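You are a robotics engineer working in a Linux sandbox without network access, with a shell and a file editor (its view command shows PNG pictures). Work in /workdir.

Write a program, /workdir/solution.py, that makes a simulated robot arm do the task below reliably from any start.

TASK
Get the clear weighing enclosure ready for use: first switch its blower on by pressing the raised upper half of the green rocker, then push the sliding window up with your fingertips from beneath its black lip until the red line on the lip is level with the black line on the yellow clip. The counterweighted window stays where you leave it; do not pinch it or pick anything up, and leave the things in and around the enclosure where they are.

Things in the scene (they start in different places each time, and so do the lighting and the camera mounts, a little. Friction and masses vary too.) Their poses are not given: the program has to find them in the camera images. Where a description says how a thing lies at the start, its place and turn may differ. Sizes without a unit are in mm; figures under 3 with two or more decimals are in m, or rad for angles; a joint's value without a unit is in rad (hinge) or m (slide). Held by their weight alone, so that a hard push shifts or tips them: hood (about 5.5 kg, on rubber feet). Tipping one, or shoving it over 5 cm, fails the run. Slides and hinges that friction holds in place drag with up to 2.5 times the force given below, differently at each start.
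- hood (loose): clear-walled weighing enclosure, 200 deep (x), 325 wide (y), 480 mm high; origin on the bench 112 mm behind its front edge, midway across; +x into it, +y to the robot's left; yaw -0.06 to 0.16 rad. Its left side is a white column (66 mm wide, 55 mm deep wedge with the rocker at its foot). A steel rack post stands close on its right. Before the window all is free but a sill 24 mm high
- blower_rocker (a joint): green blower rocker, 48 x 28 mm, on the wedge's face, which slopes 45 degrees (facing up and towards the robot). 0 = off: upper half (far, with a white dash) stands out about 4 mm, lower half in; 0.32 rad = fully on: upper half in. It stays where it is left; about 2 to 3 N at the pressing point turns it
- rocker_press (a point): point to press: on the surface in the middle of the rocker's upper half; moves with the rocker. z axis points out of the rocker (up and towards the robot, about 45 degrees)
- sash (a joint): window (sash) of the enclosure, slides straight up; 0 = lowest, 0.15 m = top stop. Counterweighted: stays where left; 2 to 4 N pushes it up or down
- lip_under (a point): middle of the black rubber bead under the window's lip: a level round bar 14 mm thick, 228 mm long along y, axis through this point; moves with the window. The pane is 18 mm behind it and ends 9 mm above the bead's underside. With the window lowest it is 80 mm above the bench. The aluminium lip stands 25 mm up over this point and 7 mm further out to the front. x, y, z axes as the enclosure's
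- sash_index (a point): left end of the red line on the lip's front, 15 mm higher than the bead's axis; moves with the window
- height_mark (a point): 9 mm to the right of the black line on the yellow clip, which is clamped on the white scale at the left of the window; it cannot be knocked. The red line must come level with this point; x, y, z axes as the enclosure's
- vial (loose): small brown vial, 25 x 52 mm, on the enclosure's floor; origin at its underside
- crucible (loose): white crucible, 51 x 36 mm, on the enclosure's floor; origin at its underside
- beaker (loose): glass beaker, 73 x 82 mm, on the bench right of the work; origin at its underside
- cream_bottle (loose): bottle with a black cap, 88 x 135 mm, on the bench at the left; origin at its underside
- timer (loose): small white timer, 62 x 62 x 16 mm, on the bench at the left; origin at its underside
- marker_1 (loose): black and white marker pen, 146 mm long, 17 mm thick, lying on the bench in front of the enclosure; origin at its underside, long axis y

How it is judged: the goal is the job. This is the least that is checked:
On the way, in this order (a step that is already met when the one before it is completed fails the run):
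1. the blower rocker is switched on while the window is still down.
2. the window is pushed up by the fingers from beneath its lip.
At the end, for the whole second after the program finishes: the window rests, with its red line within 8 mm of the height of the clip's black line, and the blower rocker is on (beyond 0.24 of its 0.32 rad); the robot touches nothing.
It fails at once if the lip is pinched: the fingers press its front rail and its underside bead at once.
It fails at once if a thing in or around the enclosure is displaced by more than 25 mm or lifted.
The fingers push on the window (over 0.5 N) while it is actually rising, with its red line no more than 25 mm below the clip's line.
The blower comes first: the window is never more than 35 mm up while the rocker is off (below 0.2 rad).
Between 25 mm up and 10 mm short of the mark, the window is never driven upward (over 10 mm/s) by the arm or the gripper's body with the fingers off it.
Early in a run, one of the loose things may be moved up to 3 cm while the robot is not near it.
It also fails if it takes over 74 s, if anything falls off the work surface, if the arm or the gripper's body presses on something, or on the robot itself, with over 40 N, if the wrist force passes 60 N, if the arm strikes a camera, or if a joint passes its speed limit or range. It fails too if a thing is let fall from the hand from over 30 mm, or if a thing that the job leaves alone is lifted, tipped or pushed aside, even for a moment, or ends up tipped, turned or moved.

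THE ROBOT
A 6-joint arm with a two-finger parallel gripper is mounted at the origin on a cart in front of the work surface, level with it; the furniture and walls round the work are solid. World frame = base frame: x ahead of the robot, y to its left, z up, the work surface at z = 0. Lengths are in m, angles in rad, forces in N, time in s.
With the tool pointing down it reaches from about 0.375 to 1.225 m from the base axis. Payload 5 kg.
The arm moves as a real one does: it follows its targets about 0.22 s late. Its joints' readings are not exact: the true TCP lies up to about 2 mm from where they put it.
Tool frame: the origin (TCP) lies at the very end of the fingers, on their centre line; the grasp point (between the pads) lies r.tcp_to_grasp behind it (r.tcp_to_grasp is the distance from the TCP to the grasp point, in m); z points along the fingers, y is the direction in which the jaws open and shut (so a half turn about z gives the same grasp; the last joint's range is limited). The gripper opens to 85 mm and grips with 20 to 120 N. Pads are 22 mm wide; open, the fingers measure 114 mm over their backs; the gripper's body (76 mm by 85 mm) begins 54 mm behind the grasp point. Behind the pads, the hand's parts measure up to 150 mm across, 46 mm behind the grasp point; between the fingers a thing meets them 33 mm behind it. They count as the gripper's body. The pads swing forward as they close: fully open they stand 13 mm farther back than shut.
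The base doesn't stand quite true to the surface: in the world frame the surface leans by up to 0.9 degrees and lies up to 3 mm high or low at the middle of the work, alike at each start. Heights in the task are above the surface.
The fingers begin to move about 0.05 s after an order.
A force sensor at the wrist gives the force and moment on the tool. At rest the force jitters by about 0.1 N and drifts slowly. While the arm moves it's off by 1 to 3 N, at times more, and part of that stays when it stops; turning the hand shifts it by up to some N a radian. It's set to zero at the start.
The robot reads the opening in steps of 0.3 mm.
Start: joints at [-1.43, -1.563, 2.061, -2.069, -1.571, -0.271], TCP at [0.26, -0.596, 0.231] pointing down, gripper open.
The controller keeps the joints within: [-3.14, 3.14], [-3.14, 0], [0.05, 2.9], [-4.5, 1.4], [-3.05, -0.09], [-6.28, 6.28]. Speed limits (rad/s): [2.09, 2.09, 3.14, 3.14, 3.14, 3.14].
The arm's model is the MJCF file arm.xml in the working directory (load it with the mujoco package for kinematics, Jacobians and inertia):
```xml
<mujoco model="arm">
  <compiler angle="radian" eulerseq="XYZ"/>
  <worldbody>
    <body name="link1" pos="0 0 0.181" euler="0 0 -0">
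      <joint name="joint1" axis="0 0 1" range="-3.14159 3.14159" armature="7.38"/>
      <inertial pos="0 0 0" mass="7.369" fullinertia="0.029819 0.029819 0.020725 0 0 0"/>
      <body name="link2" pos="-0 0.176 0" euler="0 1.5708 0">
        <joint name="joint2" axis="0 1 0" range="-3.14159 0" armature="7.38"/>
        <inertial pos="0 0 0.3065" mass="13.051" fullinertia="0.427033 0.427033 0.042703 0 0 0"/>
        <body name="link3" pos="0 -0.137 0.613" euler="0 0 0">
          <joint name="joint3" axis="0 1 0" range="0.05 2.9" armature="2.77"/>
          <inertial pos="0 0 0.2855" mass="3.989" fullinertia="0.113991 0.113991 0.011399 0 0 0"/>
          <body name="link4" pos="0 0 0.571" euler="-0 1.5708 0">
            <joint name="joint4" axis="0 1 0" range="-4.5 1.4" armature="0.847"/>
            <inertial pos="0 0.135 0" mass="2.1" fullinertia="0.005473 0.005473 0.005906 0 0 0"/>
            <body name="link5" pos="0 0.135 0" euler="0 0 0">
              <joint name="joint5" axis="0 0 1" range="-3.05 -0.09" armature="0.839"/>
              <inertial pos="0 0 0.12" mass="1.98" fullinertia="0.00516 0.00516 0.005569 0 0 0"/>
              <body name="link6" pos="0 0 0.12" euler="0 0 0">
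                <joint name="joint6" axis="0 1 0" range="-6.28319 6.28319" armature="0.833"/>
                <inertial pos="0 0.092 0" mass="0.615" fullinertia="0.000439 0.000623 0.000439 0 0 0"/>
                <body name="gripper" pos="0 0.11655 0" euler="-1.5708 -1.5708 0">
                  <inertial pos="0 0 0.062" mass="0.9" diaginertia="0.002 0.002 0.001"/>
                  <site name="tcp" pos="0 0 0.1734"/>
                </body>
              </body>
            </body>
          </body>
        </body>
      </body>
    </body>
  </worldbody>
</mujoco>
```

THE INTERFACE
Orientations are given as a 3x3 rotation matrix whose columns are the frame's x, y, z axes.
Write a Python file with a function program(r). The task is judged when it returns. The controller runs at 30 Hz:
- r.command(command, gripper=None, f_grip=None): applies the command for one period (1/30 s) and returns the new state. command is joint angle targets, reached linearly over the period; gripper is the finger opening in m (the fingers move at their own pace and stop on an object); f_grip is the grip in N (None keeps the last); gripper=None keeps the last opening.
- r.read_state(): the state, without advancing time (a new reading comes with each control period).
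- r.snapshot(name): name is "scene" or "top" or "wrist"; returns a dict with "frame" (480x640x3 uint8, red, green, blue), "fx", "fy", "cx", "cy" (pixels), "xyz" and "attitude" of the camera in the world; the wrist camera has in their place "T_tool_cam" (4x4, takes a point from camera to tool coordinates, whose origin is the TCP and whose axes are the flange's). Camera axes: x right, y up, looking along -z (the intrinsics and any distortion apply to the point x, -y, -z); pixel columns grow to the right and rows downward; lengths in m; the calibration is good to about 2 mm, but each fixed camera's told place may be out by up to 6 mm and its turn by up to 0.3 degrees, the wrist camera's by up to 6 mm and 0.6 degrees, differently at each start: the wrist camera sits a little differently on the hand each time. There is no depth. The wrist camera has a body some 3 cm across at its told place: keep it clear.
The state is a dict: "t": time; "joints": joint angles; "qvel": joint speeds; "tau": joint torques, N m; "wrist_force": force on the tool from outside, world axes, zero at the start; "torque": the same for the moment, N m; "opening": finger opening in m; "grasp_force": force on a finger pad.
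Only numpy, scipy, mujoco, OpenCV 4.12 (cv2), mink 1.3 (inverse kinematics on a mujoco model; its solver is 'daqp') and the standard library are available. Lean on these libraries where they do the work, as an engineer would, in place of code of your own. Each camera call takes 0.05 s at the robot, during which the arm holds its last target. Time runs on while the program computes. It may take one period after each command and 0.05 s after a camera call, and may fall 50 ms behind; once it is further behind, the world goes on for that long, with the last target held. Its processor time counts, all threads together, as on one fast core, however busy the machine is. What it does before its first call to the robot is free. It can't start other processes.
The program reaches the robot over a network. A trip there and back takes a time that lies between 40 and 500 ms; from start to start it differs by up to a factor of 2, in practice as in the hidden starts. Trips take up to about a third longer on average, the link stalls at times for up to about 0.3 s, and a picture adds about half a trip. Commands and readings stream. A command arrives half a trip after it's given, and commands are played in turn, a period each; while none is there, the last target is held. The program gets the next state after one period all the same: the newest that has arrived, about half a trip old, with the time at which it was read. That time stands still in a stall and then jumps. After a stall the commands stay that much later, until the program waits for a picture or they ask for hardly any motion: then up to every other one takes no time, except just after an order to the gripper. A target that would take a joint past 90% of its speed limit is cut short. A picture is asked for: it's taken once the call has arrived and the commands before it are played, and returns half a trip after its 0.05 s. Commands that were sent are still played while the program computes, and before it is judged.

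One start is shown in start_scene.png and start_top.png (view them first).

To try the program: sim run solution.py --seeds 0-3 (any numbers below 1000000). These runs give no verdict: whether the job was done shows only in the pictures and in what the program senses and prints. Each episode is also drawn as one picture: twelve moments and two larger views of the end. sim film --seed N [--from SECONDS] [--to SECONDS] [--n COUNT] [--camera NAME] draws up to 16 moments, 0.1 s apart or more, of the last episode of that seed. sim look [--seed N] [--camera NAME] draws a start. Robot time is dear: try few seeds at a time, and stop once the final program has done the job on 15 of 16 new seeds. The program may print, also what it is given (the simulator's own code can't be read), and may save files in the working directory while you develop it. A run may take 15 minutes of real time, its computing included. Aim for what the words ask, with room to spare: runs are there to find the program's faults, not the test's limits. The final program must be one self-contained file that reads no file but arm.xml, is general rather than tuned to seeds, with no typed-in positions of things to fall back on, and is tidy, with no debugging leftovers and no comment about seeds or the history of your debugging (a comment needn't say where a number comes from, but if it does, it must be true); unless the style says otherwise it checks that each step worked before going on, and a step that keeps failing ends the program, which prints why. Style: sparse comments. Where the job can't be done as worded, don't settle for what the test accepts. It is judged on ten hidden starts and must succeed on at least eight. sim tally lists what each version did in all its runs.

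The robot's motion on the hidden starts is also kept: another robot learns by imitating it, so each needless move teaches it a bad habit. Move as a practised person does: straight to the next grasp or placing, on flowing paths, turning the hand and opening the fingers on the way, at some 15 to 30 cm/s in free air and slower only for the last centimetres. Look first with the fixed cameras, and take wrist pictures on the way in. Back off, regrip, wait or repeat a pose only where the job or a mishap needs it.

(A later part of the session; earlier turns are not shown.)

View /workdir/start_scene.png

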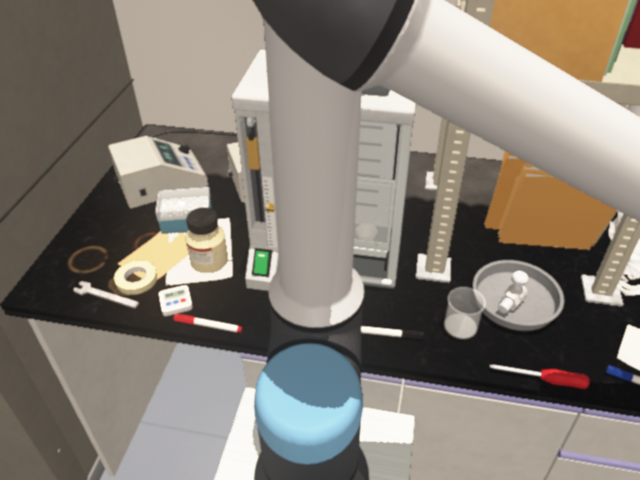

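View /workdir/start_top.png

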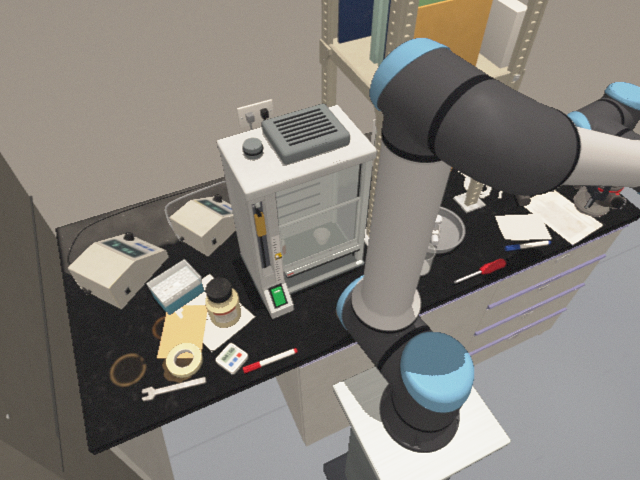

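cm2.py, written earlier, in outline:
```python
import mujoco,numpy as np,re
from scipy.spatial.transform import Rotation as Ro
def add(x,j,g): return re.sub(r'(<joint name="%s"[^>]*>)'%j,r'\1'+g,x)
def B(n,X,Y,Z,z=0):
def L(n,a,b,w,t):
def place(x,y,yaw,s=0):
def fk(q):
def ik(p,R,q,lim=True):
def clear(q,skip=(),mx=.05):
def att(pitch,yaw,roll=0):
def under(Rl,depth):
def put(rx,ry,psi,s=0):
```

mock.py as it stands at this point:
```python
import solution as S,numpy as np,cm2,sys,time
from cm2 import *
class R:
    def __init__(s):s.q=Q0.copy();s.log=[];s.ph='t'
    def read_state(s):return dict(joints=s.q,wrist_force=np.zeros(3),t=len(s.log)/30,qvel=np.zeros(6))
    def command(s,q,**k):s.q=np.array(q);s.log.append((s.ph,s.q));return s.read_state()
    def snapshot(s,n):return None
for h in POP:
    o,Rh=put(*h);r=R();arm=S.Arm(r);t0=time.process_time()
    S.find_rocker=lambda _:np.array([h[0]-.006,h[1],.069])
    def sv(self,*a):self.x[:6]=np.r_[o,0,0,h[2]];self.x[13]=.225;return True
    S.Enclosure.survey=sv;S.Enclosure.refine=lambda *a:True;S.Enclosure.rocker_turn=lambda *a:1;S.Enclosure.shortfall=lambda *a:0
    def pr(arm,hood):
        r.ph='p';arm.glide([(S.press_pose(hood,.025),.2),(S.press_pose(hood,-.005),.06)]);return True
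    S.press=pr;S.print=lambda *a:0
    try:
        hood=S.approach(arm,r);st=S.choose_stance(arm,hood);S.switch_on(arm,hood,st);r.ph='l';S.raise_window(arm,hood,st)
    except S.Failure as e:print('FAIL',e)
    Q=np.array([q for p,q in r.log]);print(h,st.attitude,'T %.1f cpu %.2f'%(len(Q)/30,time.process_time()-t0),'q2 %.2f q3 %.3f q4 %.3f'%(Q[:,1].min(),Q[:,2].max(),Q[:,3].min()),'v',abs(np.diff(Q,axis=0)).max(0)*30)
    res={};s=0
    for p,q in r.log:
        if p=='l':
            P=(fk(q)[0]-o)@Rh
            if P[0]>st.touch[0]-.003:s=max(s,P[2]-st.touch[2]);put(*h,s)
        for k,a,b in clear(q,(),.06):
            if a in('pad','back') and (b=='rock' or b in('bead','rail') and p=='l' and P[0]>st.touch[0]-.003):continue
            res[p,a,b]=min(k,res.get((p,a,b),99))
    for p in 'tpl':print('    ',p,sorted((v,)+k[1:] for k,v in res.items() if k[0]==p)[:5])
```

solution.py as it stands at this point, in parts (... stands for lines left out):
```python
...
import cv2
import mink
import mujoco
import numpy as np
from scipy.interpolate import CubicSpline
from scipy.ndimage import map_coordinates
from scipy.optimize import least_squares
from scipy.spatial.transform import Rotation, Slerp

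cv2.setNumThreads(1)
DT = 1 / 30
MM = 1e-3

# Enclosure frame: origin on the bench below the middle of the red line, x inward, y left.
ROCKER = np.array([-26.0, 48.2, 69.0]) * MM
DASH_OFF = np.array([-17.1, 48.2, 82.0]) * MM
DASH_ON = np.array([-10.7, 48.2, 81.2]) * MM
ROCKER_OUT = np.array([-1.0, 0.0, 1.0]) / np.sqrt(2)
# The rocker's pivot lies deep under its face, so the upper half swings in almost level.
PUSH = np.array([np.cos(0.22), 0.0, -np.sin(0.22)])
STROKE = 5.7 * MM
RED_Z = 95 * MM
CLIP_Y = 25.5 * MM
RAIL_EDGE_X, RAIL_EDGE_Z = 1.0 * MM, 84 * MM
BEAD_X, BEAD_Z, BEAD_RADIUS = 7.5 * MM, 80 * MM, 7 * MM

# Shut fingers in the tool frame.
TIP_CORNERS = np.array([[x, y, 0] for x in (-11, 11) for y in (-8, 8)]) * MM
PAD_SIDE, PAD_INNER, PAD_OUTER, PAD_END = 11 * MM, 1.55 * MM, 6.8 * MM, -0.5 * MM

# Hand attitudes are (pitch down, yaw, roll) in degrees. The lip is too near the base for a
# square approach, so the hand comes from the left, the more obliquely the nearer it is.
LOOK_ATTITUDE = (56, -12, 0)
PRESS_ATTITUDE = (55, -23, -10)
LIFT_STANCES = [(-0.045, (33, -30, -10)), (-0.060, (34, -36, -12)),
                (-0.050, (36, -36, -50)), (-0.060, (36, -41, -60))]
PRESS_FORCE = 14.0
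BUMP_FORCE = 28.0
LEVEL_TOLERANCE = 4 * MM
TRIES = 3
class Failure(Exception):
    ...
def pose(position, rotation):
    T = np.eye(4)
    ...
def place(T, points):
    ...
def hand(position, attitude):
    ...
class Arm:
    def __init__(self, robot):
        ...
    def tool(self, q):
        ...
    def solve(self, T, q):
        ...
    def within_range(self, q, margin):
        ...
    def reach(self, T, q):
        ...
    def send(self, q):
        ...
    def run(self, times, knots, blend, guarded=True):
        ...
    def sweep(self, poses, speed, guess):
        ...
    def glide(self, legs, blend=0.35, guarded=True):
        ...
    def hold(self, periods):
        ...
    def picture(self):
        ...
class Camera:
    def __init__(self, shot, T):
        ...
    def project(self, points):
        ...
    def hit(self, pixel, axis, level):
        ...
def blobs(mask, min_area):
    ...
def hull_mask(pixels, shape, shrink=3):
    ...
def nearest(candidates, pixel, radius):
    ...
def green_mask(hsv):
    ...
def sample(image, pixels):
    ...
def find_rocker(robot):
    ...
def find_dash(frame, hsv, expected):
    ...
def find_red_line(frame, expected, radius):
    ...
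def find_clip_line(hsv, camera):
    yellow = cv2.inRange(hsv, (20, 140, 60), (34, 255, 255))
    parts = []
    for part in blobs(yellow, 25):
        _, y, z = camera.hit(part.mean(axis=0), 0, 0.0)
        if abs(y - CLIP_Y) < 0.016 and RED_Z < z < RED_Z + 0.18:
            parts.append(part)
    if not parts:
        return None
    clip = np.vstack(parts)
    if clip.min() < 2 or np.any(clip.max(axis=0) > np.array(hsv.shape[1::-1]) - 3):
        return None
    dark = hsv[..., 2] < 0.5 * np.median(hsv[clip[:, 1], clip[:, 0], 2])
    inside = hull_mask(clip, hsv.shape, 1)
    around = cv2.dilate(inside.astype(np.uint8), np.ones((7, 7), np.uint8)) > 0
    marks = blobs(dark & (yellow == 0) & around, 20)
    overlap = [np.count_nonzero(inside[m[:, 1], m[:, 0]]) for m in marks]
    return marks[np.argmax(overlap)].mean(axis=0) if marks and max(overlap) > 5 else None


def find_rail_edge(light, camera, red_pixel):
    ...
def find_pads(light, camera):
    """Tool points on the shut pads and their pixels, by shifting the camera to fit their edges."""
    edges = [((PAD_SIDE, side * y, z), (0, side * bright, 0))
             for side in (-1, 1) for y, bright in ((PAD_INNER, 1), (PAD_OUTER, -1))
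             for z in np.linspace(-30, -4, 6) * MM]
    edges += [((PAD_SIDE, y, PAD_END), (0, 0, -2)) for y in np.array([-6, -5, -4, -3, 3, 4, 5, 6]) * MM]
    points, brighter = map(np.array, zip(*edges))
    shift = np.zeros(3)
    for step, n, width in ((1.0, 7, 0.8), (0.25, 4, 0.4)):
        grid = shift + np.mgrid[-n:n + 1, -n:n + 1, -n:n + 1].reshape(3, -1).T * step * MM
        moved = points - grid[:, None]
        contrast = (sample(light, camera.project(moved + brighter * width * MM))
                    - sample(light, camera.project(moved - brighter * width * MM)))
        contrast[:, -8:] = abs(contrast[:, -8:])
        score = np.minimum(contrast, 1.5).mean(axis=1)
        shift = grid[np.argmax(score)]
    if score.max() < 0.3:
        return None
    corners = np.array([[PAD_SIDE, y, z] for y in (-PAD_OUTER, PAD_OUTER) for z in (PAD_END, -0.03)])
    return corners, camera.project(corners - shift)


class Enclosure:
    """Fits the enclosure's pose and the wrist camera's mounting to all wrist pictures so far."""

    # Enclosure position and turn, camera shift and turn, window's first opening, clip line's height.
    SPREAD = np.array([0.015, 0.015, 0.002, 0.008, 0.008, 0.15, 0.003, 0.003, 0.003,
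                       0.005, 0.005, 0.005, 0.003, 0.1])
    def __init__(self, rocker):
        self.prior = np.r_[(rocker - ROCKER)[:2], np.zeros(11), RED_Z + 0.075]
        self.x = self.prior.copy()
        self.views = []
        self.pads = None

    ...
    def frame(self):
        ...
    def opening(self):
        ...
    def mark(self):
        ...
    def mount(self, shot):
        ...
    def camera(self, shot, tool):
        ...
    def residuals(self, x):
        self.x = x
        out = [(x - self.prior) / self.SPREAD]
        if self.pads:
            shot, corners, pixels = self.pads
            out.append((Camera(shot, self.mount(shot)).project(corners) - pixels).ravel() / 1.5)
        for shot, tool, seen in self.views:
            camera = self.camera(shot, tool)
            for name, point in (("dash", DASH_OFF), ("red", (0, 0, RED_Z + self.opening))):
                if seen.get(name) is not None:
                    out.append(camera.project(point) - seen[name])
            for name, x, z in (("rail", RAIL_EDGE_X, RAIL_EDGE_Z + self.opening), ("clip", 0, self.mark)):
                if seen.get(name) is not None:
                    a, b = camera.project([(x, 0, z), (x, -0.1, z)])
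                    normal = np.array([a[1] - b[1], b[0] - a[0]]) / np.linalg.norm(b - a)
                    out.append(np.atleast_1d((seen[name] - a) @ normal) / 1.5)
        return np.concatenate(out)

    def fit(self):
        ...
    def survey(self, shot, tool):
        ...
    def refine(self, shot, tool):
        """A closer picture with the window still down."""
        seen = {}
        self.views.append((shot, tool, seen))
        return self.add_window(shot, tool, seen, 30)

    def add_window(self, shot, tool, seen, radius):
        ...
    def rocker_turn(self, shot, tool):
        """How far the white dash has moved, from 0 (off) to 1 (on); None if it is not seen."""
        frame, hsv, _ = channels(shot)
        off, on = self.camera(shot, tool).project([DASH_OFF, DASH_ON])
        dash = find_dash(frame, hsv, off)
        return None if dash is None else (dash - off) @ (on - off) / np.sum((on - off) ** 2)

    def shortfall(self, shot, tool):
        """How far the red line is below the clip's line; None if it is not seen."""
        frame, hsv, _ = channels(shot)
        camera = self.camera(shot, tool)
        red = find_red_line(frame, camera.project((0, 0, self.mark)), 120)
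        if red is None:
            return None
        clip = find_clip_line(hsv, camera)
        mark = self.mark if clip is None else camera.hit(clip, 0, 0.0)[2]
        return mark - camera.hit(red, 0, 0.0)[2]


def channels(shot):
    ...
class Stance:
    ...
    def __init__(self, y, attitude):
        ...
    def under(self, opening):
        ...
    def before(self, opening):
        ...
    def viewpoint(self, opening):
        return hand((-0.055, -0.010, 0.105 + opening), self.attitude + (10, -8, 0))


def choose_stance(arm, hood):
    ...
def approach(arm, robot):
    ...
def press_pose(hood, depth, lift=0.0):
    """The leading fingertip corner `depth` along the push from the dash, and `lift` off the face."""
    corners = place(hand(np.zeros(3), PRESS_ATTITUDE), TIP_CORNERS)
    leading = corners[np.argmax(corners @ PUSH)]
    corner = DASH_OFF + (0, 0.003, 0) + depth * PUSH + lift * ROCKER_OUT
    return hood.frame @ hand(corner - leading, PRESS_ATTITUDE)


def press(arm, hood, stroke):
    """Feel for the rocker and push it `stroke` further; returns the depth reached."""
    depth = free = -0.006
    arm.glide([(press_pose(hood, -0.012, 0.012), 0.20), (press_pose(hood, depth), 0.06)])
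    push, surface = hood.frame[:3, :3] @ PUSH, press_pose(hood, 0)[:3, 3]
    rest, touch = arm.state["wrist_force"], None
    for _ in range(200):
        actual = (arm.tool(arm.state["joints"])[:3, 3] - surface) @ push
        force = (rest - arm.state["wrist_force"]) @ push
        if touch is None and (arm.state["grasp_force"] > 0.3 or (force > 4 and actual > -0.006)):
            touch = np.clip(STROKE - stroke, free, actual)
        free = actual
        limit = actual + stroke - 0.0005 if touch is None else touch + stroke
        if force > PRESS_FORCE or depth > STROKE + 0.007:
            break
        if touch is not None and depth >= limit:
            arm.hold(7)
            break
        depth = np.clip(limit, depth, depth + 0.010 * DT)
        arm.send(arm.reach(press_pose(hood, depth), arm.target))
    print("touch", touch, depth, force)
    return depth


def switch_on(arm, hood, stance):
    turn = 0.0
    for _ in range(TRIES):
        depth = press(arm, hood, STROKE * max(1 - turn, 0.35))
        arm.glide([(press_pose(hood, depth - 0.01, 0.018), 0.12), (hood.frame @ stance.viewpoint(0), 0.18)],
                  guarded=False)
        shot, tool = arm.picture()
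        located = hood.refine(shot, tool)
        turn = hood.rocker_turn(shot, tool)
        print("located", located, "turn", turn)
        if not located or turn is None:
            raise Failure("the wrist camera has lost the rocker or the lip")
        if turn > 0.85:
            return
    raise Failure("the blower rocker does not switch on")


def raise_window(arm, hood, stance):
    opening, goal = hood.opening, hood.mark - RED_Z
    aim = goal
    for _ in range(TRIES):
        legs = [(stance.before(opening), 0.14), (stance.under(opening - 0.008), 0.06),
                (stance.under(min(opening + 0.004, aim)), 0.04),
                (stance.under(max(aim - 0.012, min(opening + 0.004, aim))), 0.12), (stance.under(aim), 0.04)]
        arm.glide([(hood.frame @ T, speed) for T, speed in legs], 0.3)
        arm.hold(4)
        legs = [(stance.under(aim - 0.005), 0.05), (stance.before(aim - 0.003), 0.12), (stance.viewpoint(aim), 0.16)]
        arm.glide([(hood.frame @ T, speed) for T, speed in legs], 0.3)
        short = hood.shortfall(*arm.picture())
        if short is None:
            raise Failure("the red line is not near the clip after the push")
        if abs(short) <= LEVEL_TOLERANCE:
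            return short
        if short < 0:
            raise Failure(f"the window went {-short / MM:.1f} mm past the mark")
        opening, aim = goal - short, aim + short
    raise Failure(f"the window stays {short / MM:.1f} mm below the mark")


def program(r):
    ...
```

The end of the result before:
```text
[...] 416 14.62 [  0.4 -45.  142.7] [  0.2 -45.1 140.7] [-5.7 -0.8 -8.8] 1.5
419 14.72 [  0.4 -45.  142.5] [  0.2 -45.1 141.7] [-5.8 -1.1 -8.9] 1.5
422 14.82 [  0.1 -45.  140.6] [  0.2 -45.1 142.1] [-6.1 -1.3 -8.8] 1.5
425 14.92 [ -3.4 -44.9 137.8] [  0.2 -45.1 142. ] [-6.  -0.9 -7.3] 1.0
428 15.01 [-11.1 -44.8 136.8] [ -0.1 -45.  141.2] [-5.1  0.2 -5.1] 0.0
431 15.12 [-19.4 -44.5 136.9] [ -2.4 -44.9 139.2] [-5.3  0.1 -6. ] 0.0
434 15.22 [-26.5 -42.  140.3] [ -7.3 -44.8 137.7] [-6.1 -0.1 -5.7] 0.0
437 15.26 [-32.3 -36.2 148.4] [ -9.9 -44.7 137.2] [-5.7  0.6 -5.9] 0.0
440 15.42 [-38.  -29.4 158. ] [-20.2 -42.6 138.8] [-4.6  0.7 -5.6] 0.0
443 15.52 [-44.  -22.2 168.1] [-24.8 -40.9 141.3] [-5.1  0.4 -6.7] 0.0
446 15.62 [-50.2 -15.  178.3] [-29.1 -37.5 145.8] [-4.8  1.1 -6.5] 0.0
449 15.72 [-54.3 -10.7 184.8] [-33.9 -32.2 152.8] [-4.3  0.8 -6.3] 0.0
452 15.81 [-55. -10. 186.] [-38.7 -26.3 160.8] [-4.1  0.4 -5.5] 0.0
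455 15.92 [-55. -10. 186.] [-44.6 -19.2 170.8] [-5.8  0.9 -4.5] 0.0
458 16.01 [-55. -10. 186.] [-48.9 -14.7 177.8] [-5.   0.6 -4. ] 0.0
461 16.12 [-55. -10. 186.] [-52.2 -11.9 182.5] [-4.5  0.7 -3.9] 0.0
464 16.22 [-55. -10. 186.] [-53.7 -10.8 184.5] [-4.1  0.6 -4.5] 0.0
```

```bash
cd /workdir; python - <<'E'
s=open('solution.py').read()
s=s.replace("[-17.1, 48.2, 82.0]","[-17.1, 48.4, 83.6]").replace("[-10.7, 48.2, 81.2]","[-10.6, 48.4, 81.8]")
s=s.replace("CLIP_Y = 25.5 * MM","CLIP_X, CLIP_Y = 0.9 * MM, 25.5 * MM").replace("1.0 * MM, 84 * MM","0.9 * MM, 85.2 * MM")
s=s.replace("6.8 * MM, -0.5 * MM","6.8 * MM, -3.5 * MM").replace("np.linspace(-30, -4, 6)","np.linspace(-32, -7, 6)")
s=s.replace("0.005, 0.005, 0.005, 0.003, 0.1])","0.005, 0.005, 0.005, 0.010, 0.1])").replace("np.zeros(11), RED_Z + 0.075]","np.zeros(10), 0.008, RED_Z + 0.085]")
s=s.replace('''            for name, x, z in (("rail", RAIL_EDGE_X, RAIL_EDGE_Z + self.opening), ("clip", 0, self.mark)):
                if seen.get(name) is not None:
                    a, b = camera.project([(x, 0, z), (x, -0.1, z)])
''','''            lines = {"rail": [(RAIL_EDGE_X, y, RAIL_EDGE_Z + self.opening) for y in (0, -0.1)],
                     "clip": [(CLIP_X, y, self.mark) for y in (0, -0.1)],
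                     "turned dash": [DASH_OFF, DASH_ON]}
            for name, ends in lines.items():
                if seen.get(name) is not None:
                    a, b = camera.project(ends)
''').replace("@ normal) / 1.5)","@ normal) / 1.2)")
s=s.replace('''        seen = {}
        self.views.append((shot, tool, seen))
        return self.add_window(shot, tool, seen, 30)
''','''        frame, hsv, _ = channels(shot)
        seen = {"turned dash": find_dash(frame, hsv, self.camera(shot, tool).project(ROCKER))}
        self.views.append((shot, tool, seen))
        return self.add_window(shot, tool, seen, 30)
''')
s=s.replace("camera.hit(clip, 0, 0.0)[2]","camera.hit(clip, 0, CLIP_X)[2]")
open('solution.py','w').write(s)
E
cat > rep.py <<'E'
import solution as S,pickle,numpy as np,glob,sys
from cm2 import fk
np.set_printoptions(precision=1,suppress=True,linewidth=220)
for f in sys.argv[1:]:
    log,shots,H=pickle.load(open(glob.glob('d/r_*%s*'%f.replace('d/r_','').replace('.pkl',''))[0],'rb'))
    W={k:(c,S.pose(*fk(log[min(k,len(log)-1)][1]['joints']))) for n,c,k in shots if n=='wrist'};K=list(W);W=list(W.values())
    h=S.Enclosure(S.find_rocker(type('R',(),dict(snapshot=lambda s,n:shots[0][1]))()));ok=h.survey(*W[0]);print(f,ok,h.x*1e3)
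    g=np.array([s['grasp_force'] for q,s in log]);P=np.array([fk(s['joints'])[0] for q,s in log])
    def touch():
        i=K[0]+np.argmax(g[K[0]:]>.3);return ((P[i]+P[i-1])/2-S.press_pose(h,0)[:3,3])@h.frame[:3,:3]@S.PUSH*1e3
    if len(W)<2:continue
    t1=touch();ok=h.refine(*W[1]);print('         ',ok,h.x*1e3,'touch %.1f %.1f turn %.2f'%(t1,touch(),h.rocker_turn(*W[1])),'res %.1f'%abs(h.residuals(h.x)).max())
    if len(W)<3 or h.shortfall(*W[2]) is None:continue
    Fi=np.linalg.inv(h.frame);R=Fi[:3,:3]@fk(log[K[1]+np.argmax(g[K[1]:]>.3)][1]['joints'])[1]
    st=min((S.Stance(*s) for s in S.LIFT_STANCES),key=lambda s:abs(s.under(0)[:3,:3]-R).sum())
    L=S.place(Fi,P[K[1]:K[2]])-st.touch;c=np.nonzero(g[K[1]:K[2]]>.3)[0];top=L[c[np.argmax(L[c,2])]]
    sh=h.shortfall(*W[2]);print('           first contact',(L[c[0]-1]-[0,0,h.opening])*1e3,(L[c[0]]-[0,0,h.opening])*1e3,'top',(top-[0,0,h.mark-.095])*1e3,'seen %.1f'%(-sh*1e3), 'seen-top %.1f'%((-sh-(top[2]-h.mark+.095))*1e3),st.attitude)
E
python rep.py 751535 850400 879839 901916 932514
```

```text
751535 True [482.9 158.6   0.   -0.2   0.1  71.3  -0.9   1.6  -1.5   0.5   0.2  -0.1   2.3 174.2]
          True [482.2 157.3   1.    0.4  -1.7  65.7  -1.8   2.1  -0.5  -1.5  -5.4  -1.8   3.1 176.2] touch 1.1 2.0 turn 1.05 res 1.1
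           first contact [-0.1 -0.2 -2.2] [ 0.4 -0.2  0.3] top [ 0.9 -0.3 -0.8] seen -1.0 seen-top -0.2 [ 33 -30 -10]
850400 True [482.9 158.6   0.   -0.2   0.1  71.3  -0.9   1.6  -1.5   0.5   0.2  -0.1   2.3 174.2]
          True [482.2 157.3   1.    0.4  -1.7  65.7  -1.8   2.1  -0.5  -1.5  -5.4  -1.8   3.1 176.2] touch 1.1 2.0 turn 1.05 res 1.1
           first contact [-0.1 -0.2 -2.2] [ 0.4 -0.2  0.3] top [ 0.9 -0.3 -0.5] seen -0.7 seen-top -0.2 [ 33 -30 -10]
879839 True [431.2 172.8   0.3   0.6   0.1 -49.3  -2.1   4.   -2.7   1.6   0.6   0.1  15.  206. ]
          True [430.2 171.3   1.4   0.1  -0.2 -53.8  -3.5   4.9  -0.8  -1.7  -7.2  -1.1  16.1 207.6] touch 2.1 3.0 turn 0.96 res 1.6
901916 True [419.2 138.5   0.   -0.3   0.2  84.7   1.9   4.3  -0.8   1.6  -0.8   0.3   9.7 198. ]
          True [418.7 138.2  -0.1  -0.8   0.1  79.4   1.8   5.   -0.5  -2.1  -1.6  -1.    9.3 198.7] touch 1.8 2.1 turn 0.95 res 1.7
           first contact [ 1.3 -1.1 -0.3] [ 1.5 -1.1  1.6] top [ 1.6 -1.2 -1. ] seen 0.3 seen-top 1.4 [ 34 -36 -12]
932514 True [439.9 226.7  -0.3  -0.4   0.   -3.2  -1.7  -3.3  -1.3  -1.7   0.6  -0.5   1.4 170.5]
          True [439.6 225.2   0.9  -0.4  -0.8  -6.9  -3.   -2.9   0.8  -2.1  -6.1  -2.2   2.  171.8] touch 0.3 0.7 turn 1.07 res 1.4
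           first contact [-0.4 -0.  -0.8] [-0.1 -0.   0.8] top [ 0.3 -0.2 -1.1] seen -3.6 seen-top -2.5 [ 33 -30 -10]
```

```bash
cd /workdir; python - <<'E'
s=open('solution.py').read()
s=s.replace("[[x, y, 0] for x in (-11, 11)","[[x, y, -2] for x in (-11, 11)")
s=s.replace('''    if clip.min() < 2 or np.any(clip.max(axis=0) > np.array(hsv.shape[1::-1]) - 3):
        return None
''','')
s=s.replace('''    return marks[np.argmax(overlap)].mean(axis=0) if marks and max(overlap) > 5 else None''','''    if not marks or max(overlap) < 6:
        return None
    line = marks[np.argmax(overlap)]
    return line.mean(axis=0) if line.min() > 1 else None''')
open('solution.py','w').write(s)
E
python rep.py 850400 879839 901916 932514; cat > cl.py <<'E'
import solution as S,pickle,numpy as np,glob,sys,cv2
from cm2 import fk
rows=[]
for f in sys.argv[1:]:
    log,shots,H=pickle.load(open(glob.glob('d/r_*%s*'%f.replace('d/r_','').replace('.pkl',''))[0],'rb'))
    W={k:(c,S.pose(*fk(log[min(k,len(log)-1)][1]['joints']))) for n,c,k in shots if n=='wrist'};W=list(W.values())
    h=S.Enclosure(S.find_rocker(type('R',(),dict(snapshot=lambda s,n:shots[0][1]))()));h.survey(*W[0]);h.refine(*W[1]);t=[];o=[]
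    for w in (W+W[-1:])[:3]:
        cam=h.camera(*w);fr,hsv,_=S.channels(w[0]);c=S.find_clip_line(hsv,cam);p=cam.project((0,.018,h.mark))
        x,y=np.clip(p.astype(int)-50,0,380);I=cv2.resize(fr[y:y+100,x:x+100],None,fx=3,fy=3,interpolation=cv2.INTER_NEAREST)
        if c is not None:cv2.circle(I,tuple(((c-(x,y)+.5)*3).astype(int)),2,(0,255,255),-1);o.append(round((cam.hit(c,0,S.CLIP_X)[2]-h.mark)*1e3,1))
        else:o.append(None)
        t.append(I)
    r=S.find_red_line(fr,cam.project((0,0,h.mark)),120);print(f,'clip-mark',*o,'red-mark %.1f'%((cam.hit(r,0,0)[2]-h.mark)*1e3));rows.append(np.vstack(t))
cv2.imwrite('b.png',np.hstack(rows)[...,::-1])
E
python cl.py 850400 879839 901916 932514
```

View /workdir/b.png

```text
850400 True [482.9 158.6   0.   -0.2   0.1  71.3  -0.9   1.6  -1.5   0.5   0.2  -0.1   2.3 174.2]
          True [482.2 157.3   1.    0.4  -1.7  65.7  -1.8   2.1  -0.5  -1.5  -5.4  -1.8   3.1 176.2] touch -0.3 0.6 turn 1.05 res 1.1
           first contact [-1.5 -0.2 -1.1] [-1.1 -0.2  1.3] top [-0.5 -0.3  0.6] seen -0.7 seen-top -1.3 [ 33 -30 -10]
879839 True [431.2 172.8   0.3   0.6   0.1 -49.3  -2.1   4.   -2.7   1.6   0.6   0.1  15.  206. ]
          True [430.2 171.3   1.4   0.1  -0.2 -53.8  -3.5   4.9  -0.8  -1.7  -7.2  -1.1  16.1 207.6] touch 0.7 1.7 turn 0.96 res 1.6
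901916 True [419.2 138.5   0.   -0.3   0.2  84.7   1.9   4.3  -0.8   1.6  -0.8   0.3   9.7 198. ]
          True [418.8 138.3   0.   -0.9  -1.7  79.5   1.8   4.9  -0.6  -1.6  -1.3  -1.1   9.3 199.4] touch 0.4 0.8 turn 0.95 res 1.6
           first contact [-0.  -1.1  0.6] [ 0.1 -1.1  2.5] top [ 0.4 -1.2 -0.7] seen 0.4 seen-top 1.1 [ 34 -36 -12]
932514 True [439.9 226.7  -0.3  -0.4   0.   -3.2  -1.7  -3.3  -1.3  -1.7   0.6  -0.5   1.4 170.5]
          True [439.6 225.2   0.9  -0.4  -0.8  -6.9  -3.   -2.9   0.8  -2.1  -6.1  -2.2   2.  171.8] touch -1.1 -0.7 turn 1.07 res 1.4
           first contact [-1.8 -0.   0.3] [-1.6 -0.   1.9] top [-1.1 -0.2  0. ] seen -3.6 seen-top -3.6 [ 33 -30 -10]
850400 clip-mark -0.6 0.1 0.9 red-mark 0.1
Traceback (most recent call last):
  File "/workdir/cl.py", line 14, in <module>
    r=S.find_red_line(fr,cam.project((0,0,h.mark)),120);print(f,'clip-mark',*o,'red-mark %.1f'%((cam.hit(r,0,0)[2]-h.mark)*1e3));rows.append(np.vstack(t))
                                                                                                 ~~~~~~~^^^^^^^
  File "/workdir/solution.py", line 172, in hit
    ray = self.T[:3, :3] @ np.r_[(pixel - self.centre) / self.focal, -1]
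                                  ~~~~~~^~~~~~~~~~~~~
TypeError: unsupported operand type(s) for -: 'NoneType' and 'float'
```

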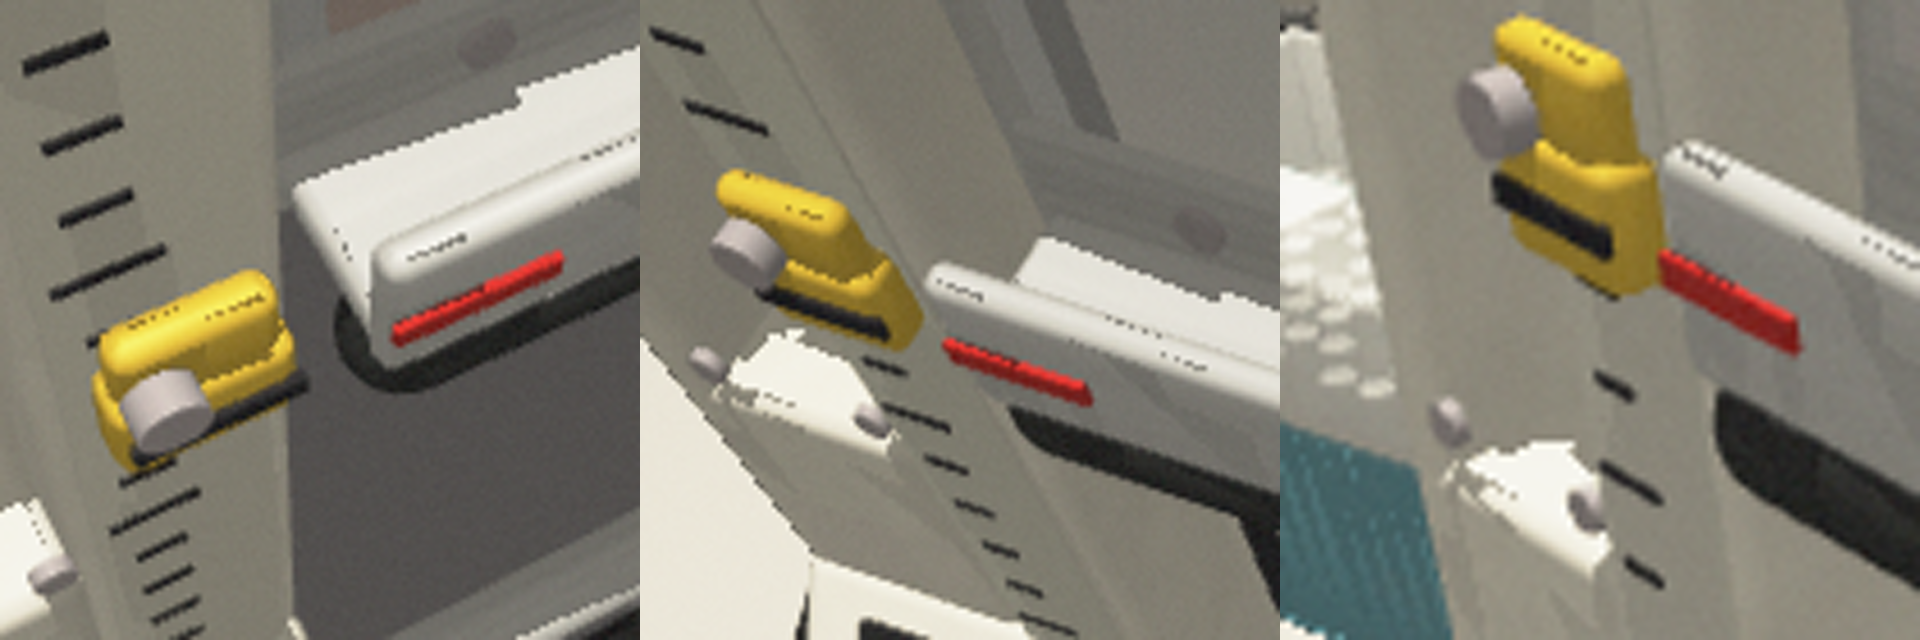

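```bash
cd /workdir; python - <<'E'
s=open('solution.py').read()
s=s.replace("corner = DASH_OFF + (0, 0.003, 0) +","corner = DASH_OFF + (0.001, 0.003, 0.0013) +")
s=s.replace("STROKE * max(1 - turn, 0.35)","STROKE * (1 - max(turn, 0.0))").replace("turn > 0.85","turn > 0.8")
s=s.replace("limit = actual + stroke - 0.0005 if","limit = actual + max(stroke - 0.0005, 0.001) if")
s=s.replace("    aim = goal\n","    aim = goal + 0.001\n")
s=s.replace("(stance.viewpoint(aim), 0.16)]","\n                (stance.viewpoint(max(aim - 0.04, 0.0)), 0.16)]").replace("0.12), \n","0.12),\n")
s=s.replace('''        return hand((-0.055, -0.010, 0.105 + opening)''','''        return hand((-0.055, -0.010, 0.105 + opening)''')
open('solution.py','w').write(s)
E
sed -i 's/self.x\[13\]=.225/self.x[13]=MARK;self.x[12]=OP/; s/^for h in POP/MARK,OP=map(float,sys.argv[1:3]) if len(sys.argv)>2 else (.225,0)\nfor h in POP/; s/def pr(arm,hood):/def pr(arm,hood,_):/; s/S.press_pose(hood,.025),.2),(S.press_pose(hood,-.005),.06)\]);return True/S.press_pose(hood,-.012,.012),.2),(S.press_pose(hood,-.006),.06),(S.press_pose(hood,.0057),.01)]);return .0057/; s/res={};s=0/res={};s=OP;put(*h,s)/' mock.py; python mock.py .235 0.02 | cut -c1-140; python mock.py .145 0 | grep -v '   [tp]'| cut -c1-140
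```

```text
(0.397, 0.181, 0.0) [ 34 -36 -12] T 12.1 cpu 0.02 q2 -2.51 q3 2.858 q4 -4.208 v [1.032 1.1   0.447 1.1   1.043 1.093]
     t [(44.1, 'w1', 'sh'), (47.1, 'cam', 'rpost'), (50.8, 'w2a', 'ua0'), (51.1, 'fa1', 'sh'), (55.0, 'w2a', 'ua1')]
     p [(9.6, 'pad', 'wedge'), (10.5, 'cam', 'col'), (13.9, 'gk', 'cap'), (14.3, 'back', 'wedge'), (14.5, 'gr', 'cap')]
     l [(6.1, 'pad', 'bead'), (6.4, 'gr', 'clip'), (6.8, 'gr', 'rail'), (7.6, 'for', 'bead'), (7.6, 'for', 'rail')]
(0.403, 0.18, 0.1) [ 34 -36 -12] T 12.0 cpu 0.02 q2 -2.48 q3 2.867 q4 -4.331 v [1.005 1.1   0.446 1.1   1.086 1.017]
     t [(45.8, 'w1', 'sh'), (51.7, 'w2a', 'ua0'), (52.7, 'fa1', 'sh'), (56.2, 'w2a', 'ua1'), (60.0, 'back', 'bead')]
     p [(9.6, 'pad', 'wedge'), (10.5, 'cam', 'col'), (13.2, 'w2a', 'ua0'), (13.9, 'gk', 'cap'), (14.3, 'back', 'wedge')]
     l [(6.4, 'gr', 'clip'), (6.6, 'pad', 'bead'), (6.8, 'gr', 'rail'), (7.5, 'for', 'rail'), (7.6, 'for', 'bead')]
(0.395, 0.18, 0.16) [ 36 -41 -60] T 12.1 cpu 0.02 q2 -2.52 q3 2.876 q4 -4.208 v [1.036 1.088 0.449 1.1   1.082 1.078]
     t [(43.0, 'w1', 'sh'), (50.1, 'fa1', 'sh'), (50.3, 'w2a', 'ua0'), (54.4, 'w2a', 'ua1'), (60.0, 'back', 'bead')]
     p [(-0.5, 'w2a', 'ua0'), (9.6, 'pad', 'wedge'), (10.5, 'cam', 'col'), (12.4, 'w1', 'sh'), (13.7, 'w2a', 'ua1')]
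     l [(6.0, 'back', 'bead'), (6.7, 'pad', 'bead'), (8.0, 'fol', 'rail'), (8.7, 'fol', 'bead'), (9.0, 'cam', 'col')]
(0.372, 0.239, -0.06) [ 33 -30 -10] T 12.2 cpu 0.02 q2 -2.65 q3 2.823 q4 -3.990 v [1.2   1.077 0.415 1.1   0.901 0.98 ]
     t [(37.4, 'cam', 'rpost'), (43.1, 'w1', 'sh'), (49.8, 'cam', 'pane'), (50.1, 'fa1', 'sh'), (55.4, 'w2a', 'ua0')]
     p [(9.6, 'pad', 'wedge'), (10.5, 'cam', 'col'), (13.9, 'gk', 'cap'), (14.3, 'back', 'wedge'), (14.5, 'gr', 'cap')]
     l [(5.6, 'pad', 'bead'), (7.7, 'back', 'bead'), (7.9, 'gr', 'clip'), (8.6, 'for', 'rail'), (8.7, 'for', 'bead')]
(0.38, 0.222, 0.1) [ 34 -36 -12] T 12.2 cpu 0.02 q2 -2.59 q3 2.849 q4 -4.188 v [1.2   1.1   0.422 1.1   1.041 1.093]
     t [(45.2, 'w1', 'sh'), (52.1, 'fa1', 'sh'), (55.4, 'w2a', 'ua0'), (58.1, 'w2a', 'ua1'), (60.0, 'back', 'bead')]
     p [(9.6, 'pad', 'wedge'), (10.5, 'cam', 'col'), (13.9, 'gk', 'cap'), (14.3, 'back', 'wedge'), (14.5, 'gr', 'cap')]
     l [(6.1, 'pad', 'bead'), (6.4, 'gr', 'clip'), (6.8, 'gr', 'rail'), (7.6, 'for', 'bead'), (7.6, 'for', 'rail')]
(0.43, 0.15, 0.16) [ 36 -36 -50] T 11.8 cpu 0.02 q2 -2.46 q3 2.864 q4 -4.304 v [0.807 1.082 0.464 1.1   0.967 1.087]
     t [(46.3, 'w1', 'sh'), (51.7, 'w2a', 'ua0'), (53.2, 'fa1', 'sh'), (56.3, 'w2a', 'ua1'), (60.0, 'back', 'bead')]
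     p [(6.1, 'w2a', 'ua0'), (9.6, 'pad', 'wedge'), (10.5, 'cam', 'col'), (13.9, 'gk', 'cap'), (14.3, 'back', 'wedge')]
     l [(6.9, 'back', 'bead'), (6.9, 'pad', 'bead'), (8.9, 'fol', 'rail'), (9.6, 'fol', 'bead'), (11.2, 'for', 'bead')]
(0.43, 0.15, -0.06) [ 33 -30 -10] T 11.8 cpu 0.02 q2 -2.46 q3 2.846 q4 -4.328 v [0.807 1.1   0.464 1.1   0.907 0.768]
     t [(31.5, 'cam', 'rpost'), (43.6, 'cam', 'pane'), (43.9, 'cam', 'roof'), (46.3, 'w1', 'sh'), (51.7, 'w2a', 'ua0')]
     p [(9.6, 'pad', 'wedge'), (10.5, 'cam', 'col'), (13.9, 'gk', 'cap'), (14.3, 'back', 'wedge'), (14.5, 'gr', 'cap')]
     l [(6.5, 'pad', 'bead'), (7.8, 'gr', 'clip'), (8.5, 'back', 'bead'), (8.6, 'for', 'bead'), (8.6, 'for', 'rail')]
(0.425, 0.272, -0.06) [ 33 -30 -10] T 12.0 cpu 0.02 q2 -2.37 q3 2.726 q4 -3.825 v [1.102 0.862 0.365 1.1   0.888 0.938]
     t [(41.9, 'cam', 'rpost'), (54.7, 'cam', 'roof'), (54.8, 'cam', 'pane'), (57.5, 'gr', 'rpost'), (59.8, 'gk', 'rpost')]
     p [(9.6, 'pad', 'wedge'), (10.5, 'cam', 'col'), (13.9, 'gk', 'cap'), (14.3, 'back', 'wedge'), (14.5, 'gr', 'cap')]
     l [(5.8, 'pad', 'bead'), (7.9, 'back', 'bead'), (7.9, 'gr', 'clip'), (8.7, 'for', 'bead'), (8.7, 'for', 'rail')]
(0.425, 0.272, 0.1) [ 33 -30 -10] T 12.0 cpu 0.02 q2 -2.37 q3 2.738 q4 -4.066 v [1.102 0.828 0.365 1.1   0.907 0.818]
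     t [(60.0, 'back', 'bead'), (60.0, 'back', 'bench'), (60.0, 'back', 'clip'), (60.0, 'back', 'col'), (60.0, 'back', 'pane')]
     p [(9.6, 'pad', 'wedge'), (10.5, 'cam', 'col'), (13.9, 'gk', 'cap'), (14.3, 'back', 'wedge'), (14.5, 'gr', 'cap')]
     l [(6.4, 'pad', 'bead'), (7.9, 'gr', 'clip'), (8.4, 'back', 'bead'), (8.7, 'for', 'bead'), (8.7, 'for', 'rail')]
(0.42, 0.21, 0.05) [ 33 -30 -10] T 11.9 cpu 0.02 q2 -2.39 q3 2.815 q4 -4.247 v [1.023 1.042 0.409 1.1   0.908 0.783]
     t [(60.0, 'back', 'bead'), (60.0, 'back', 'bench'), (60.0, 'back', 'clip'), (60.0, 'back', 'col'), (60.0, 'back', 'pane')]
     p [(9.6, 'pad', 'wedge'), (10.5, 'cam', 'col'), (13.9, 'gk', 'cap'), (14.3, 'back', 'wedge'), (14.5, 'gr', 'cap')]
     l [(6.5, 'pad', 'bead'), (7.9, 'gr', 'clip'), (8.5, 'back', 'bead'), (8.6, 'for', 'rail'), (8.7, 'for', 'bead')]
(0.485, 0.16, 0.16) [ 33 -30 -10] T 11.6 cpu 0.02 q2 -2.18 q3 2.799 q4 -4.325 v [0.715 0.959 0.392 1.1   0.774 0.603]
     t [(36.7, 'cam', 'post'), (36.7, 'cam', 'rack'), (57.5, 'gr', 'post'), (57.5, 'gr', 'rack'), (59.0, 'gk', 'post')]
     p [(9.6, 'pad', 'wedge'), (10.5, 'cam', 'col'), (13.9, 'gk', 'cap'), (14.3, 'back', 'wedge'), (14.5, 'gr', 'cap')]
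     l [(-27.3, 'gr', 'wedge'), (6.7, 'pad', 'bead'), (7.9, 'gr', 'clip'), (8.7, 'back', 'bead'), (8.7, 'for', 'bead')]
(0.47, 0.15, 0) [ 33 -30 -10] T 11.6 cpu 0.02 q2 -2.26 q3 2.796 q4 -4.277 v [0.722 1.063 0.42  1.1   0.868 0.746]
     t [(48.8, 'cam', 'rpost'), (50.7, 'cam', 'post'), (50.7, 'cam', 'rack'), (55.3, 'cam', 'roof'), (60.0, 'back', 'bead')]
     p [(-49.7, 'gb', 'col'), (9.6, 'pad', 'wedge'), (10.5, 'cam', 'col'), (13.9, 'gk', 'cap'), (14.3, 'back', 'wedge')]
     l [(6.8, 'pad', 'bead'), (7.9, 'gr', 'clip'), (8.6, 'for', 'rail'), (8.7, 'for', 'bead'), (8.8, 'back', 'bead')]
(0.465, 0.22, -0.06) [ 33 -30 -10] T 11.8 cpu 0.02 q2 -2.20 q3 2.718 q4 -4.002 v [0.87  0.915 0.369 1.1   0.906 0.83 ]
     t [(36.3, 'cam', 'rpost'), (47.7, 'cam', 'roof'), (48.9, 'cam', 'pane'), (55.2, 'gr', 'rpost'), (57.0, 'gk', 'rpost')]
     p [(9.6, 'pad', 'wedge'), (10.5, 'cam', 'col'), (13.9, 'gk', 'cap'), (14.3, 'back', 'wedge'), (14.5, 'gr', 'cap')]
     l [(6.3, 'pad', 'bead'), (7.9, 'gr', 'clip'), (8.3, 'back', 'bead'), (8.7, 'for', 'bead'), (8.7, 'for', 'rail')]
(0.397, 0.181, 0.0) [ 34 -36 -12] T 11.7 cpu 0.02 q2 -2.51 q3 2.858 q4 -4.308 v [1.032 1.1   0.447 1.1   1.043 1.093]
     l [(6.0, 'pad', 'bead'), (6.5, 'gr', 'clip'), (6.8, 'gr', 'rail'), (7.6, 'for', 'rail'), (7.7, 'back', 'bead')]
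(0.403, 0.18, 0.1) [ 34 -36 -12] T 11.6 cpu 0.02 q2 -2.48 q3 2.867 q4 -4.430 v [1.005 1.1   0.446 1.1   1.086 1.017]
     l [(6.5, 'gr', 'clip'), (6.5, 'pad', 'bead'), (6.8, 'gr', 'rail'), (7.6, 'for', 'rail'), (7.7, 'for', 'bead')]
(0.395, 0.18, 0.16) [ 36 -41 -60] T 11.7 cpu 0.02 q2 -2.52 q3 2.876 q4 -4.310 v [1.036 1.088 0.449 1.1   1.082 1.078]
     l [(-23.8, 'gn', 'rail'), (5.8, 'back', 'bead'), (6.6, 'pad', 'bead'), (7.1, 'gk', 'rock'), (7.5, 'gr', 'rock')]
(0.372, 0.239, -0.06) [ 33 -30 -10] T 11.8 cpu 0.02 q2 -2.65 q3 2.823 q4 -4.084 v [1.2   1.077 0.415 1.1   0.901 0.98 ]
     l [(-17.4, 'back', 'rail'), (5.5, 'pad', 'bead'), (7.6, 'back', 'bead'), (8.0, 'gr', 'clip'), (8.7, 'for', 'bead')]
(0.38, 0.222, 0.1) [ 34 -36 -12] T 11.8 cpu 0.02 q2 -2.59 q3 2.850 q4 -4.286 v [1.2   1.1   0.422 1.1   1.041 1.093]
     l [(6.0, 'pad', 'bead'), (6.5, 'gr', 'clip'), (6.9, 'gr', 'rail'), (7.6, 'for', 'rail'), (7.7, 'back', 'bead')]
(0.43, 0.15, 0.16) [ 36 -36 -50] T 11.3 cpu 0.02 q2 -2.46 q3 2.864 q4 -4.401 v [0.807 1.082 0.464 1.1   0.967 1.087]
     l [(6.4, 'gr', 'rock'), (6.9, 'back', 'bead'), (6.9, 'pad', 'bead'), (8.9, 'fol', 'rail'), (9.6, 'fol', 'bead')]
(0.43, 0.15, -0.06) [ 33 -30 -10] T 11.4 cpu 0.02 q2 -2.46 q3 2.847 q4 -4.420 v [0.807 1.1   0.464 1.1   0.907 0.745]
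     l [(6.4, 'pad', 'bead'), (7.9, 'gr', 'clip'), (8.4, 'back', 'bead'), (8.6, 'for', 'rail'), (8.7, 'for', 'bead')]
(0.425, 0.272, -0.06) [ 33 -30 -10] T 11.5 cpu 0.02 q2 -2.37 q3 2.726 q4 -3.898 v [1.102 0.862 0.365 1.1   0.888 0.938]
     l [(5.8, 'pad', 'bead'), (7.8, 'back', 'bead'), (8.0, 'gr', 'clip'), (8.7, 'for', 'rail'), (8.8, 'for', 'bead')]
(0.425, 0.272, 0.1) [ 33 -30 -10] T 11.5 cpu 0.02 q2 -2.37 q3 2.738 q4 -4.141 v [1.102 0.828 0.365 1.1   0.907 0.812]
     l [(6.4, 'pad', 'bead'), (8.0, 'gr', 'clip'), (8.4, 'back', 'bead'), (8.7, 'for', 'bead'), (8.7, 'for', 'rail')]
(0.42, 0.21, 0.05) [ 33 -30 -10] T 11.4 cpu 0.02 q2 -2.39 q3 2.815 q4 -4.333 v [1.023 1.042 0.409 1.1   0.908 0.768]
     l [(6.4, 'pad', 'bead'), (8.0, 'gr', 'clip'), (8.5, 'back', 'bead'), (8.7, 'for', 'bead'), (8.7, 'for', 'rail')]
(0.485, 0.16, 0.16) [ 33 -30 -10] T 11.1 cpu 0.02 q2 -2.18 q3 2.800 q4 -4.402 v [0.715 0.959 0.392 1.1   0.774 0.604]
     l [(6.7, 'pad', 'bead'), (8.0, 'gr', 'clip'), (8.7, 'back', 'bead'), (8.7, 'for', 'bead'), (8.7, 'for', 'rail')]
(0.47, 0.15, 0) [ 33 -30 -10] T 11.1 cpu 0.02 q2 -2.26 q3 2.797 q4 -4.357 v [0.722 1.063 0.42  1.1   0.868 0.746]
     l [(6.7, 'pad', 'bead'), (8.0, 'gr', 'clip'), (8.7, 'back', 'bead'), (8.7, 'for', 'bead'), (8.7, 'for', 'rail')]
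(0.465, 0.22, -0.06) [ 33 -30 -10] T 11.4 cpu 0.02 q2 -2.20 q3 2.718 q4 -4.073 v [0.87  0.915 0.369 1.1   0.906 0.823]
     l [(6.3, 'pad', 'bead'), (8.0, 'gr', 'clip'), (8.3, 'back', 'bead'), (8.7, 'for', 'bead'), (8.7, 'for', 'rail')]
```

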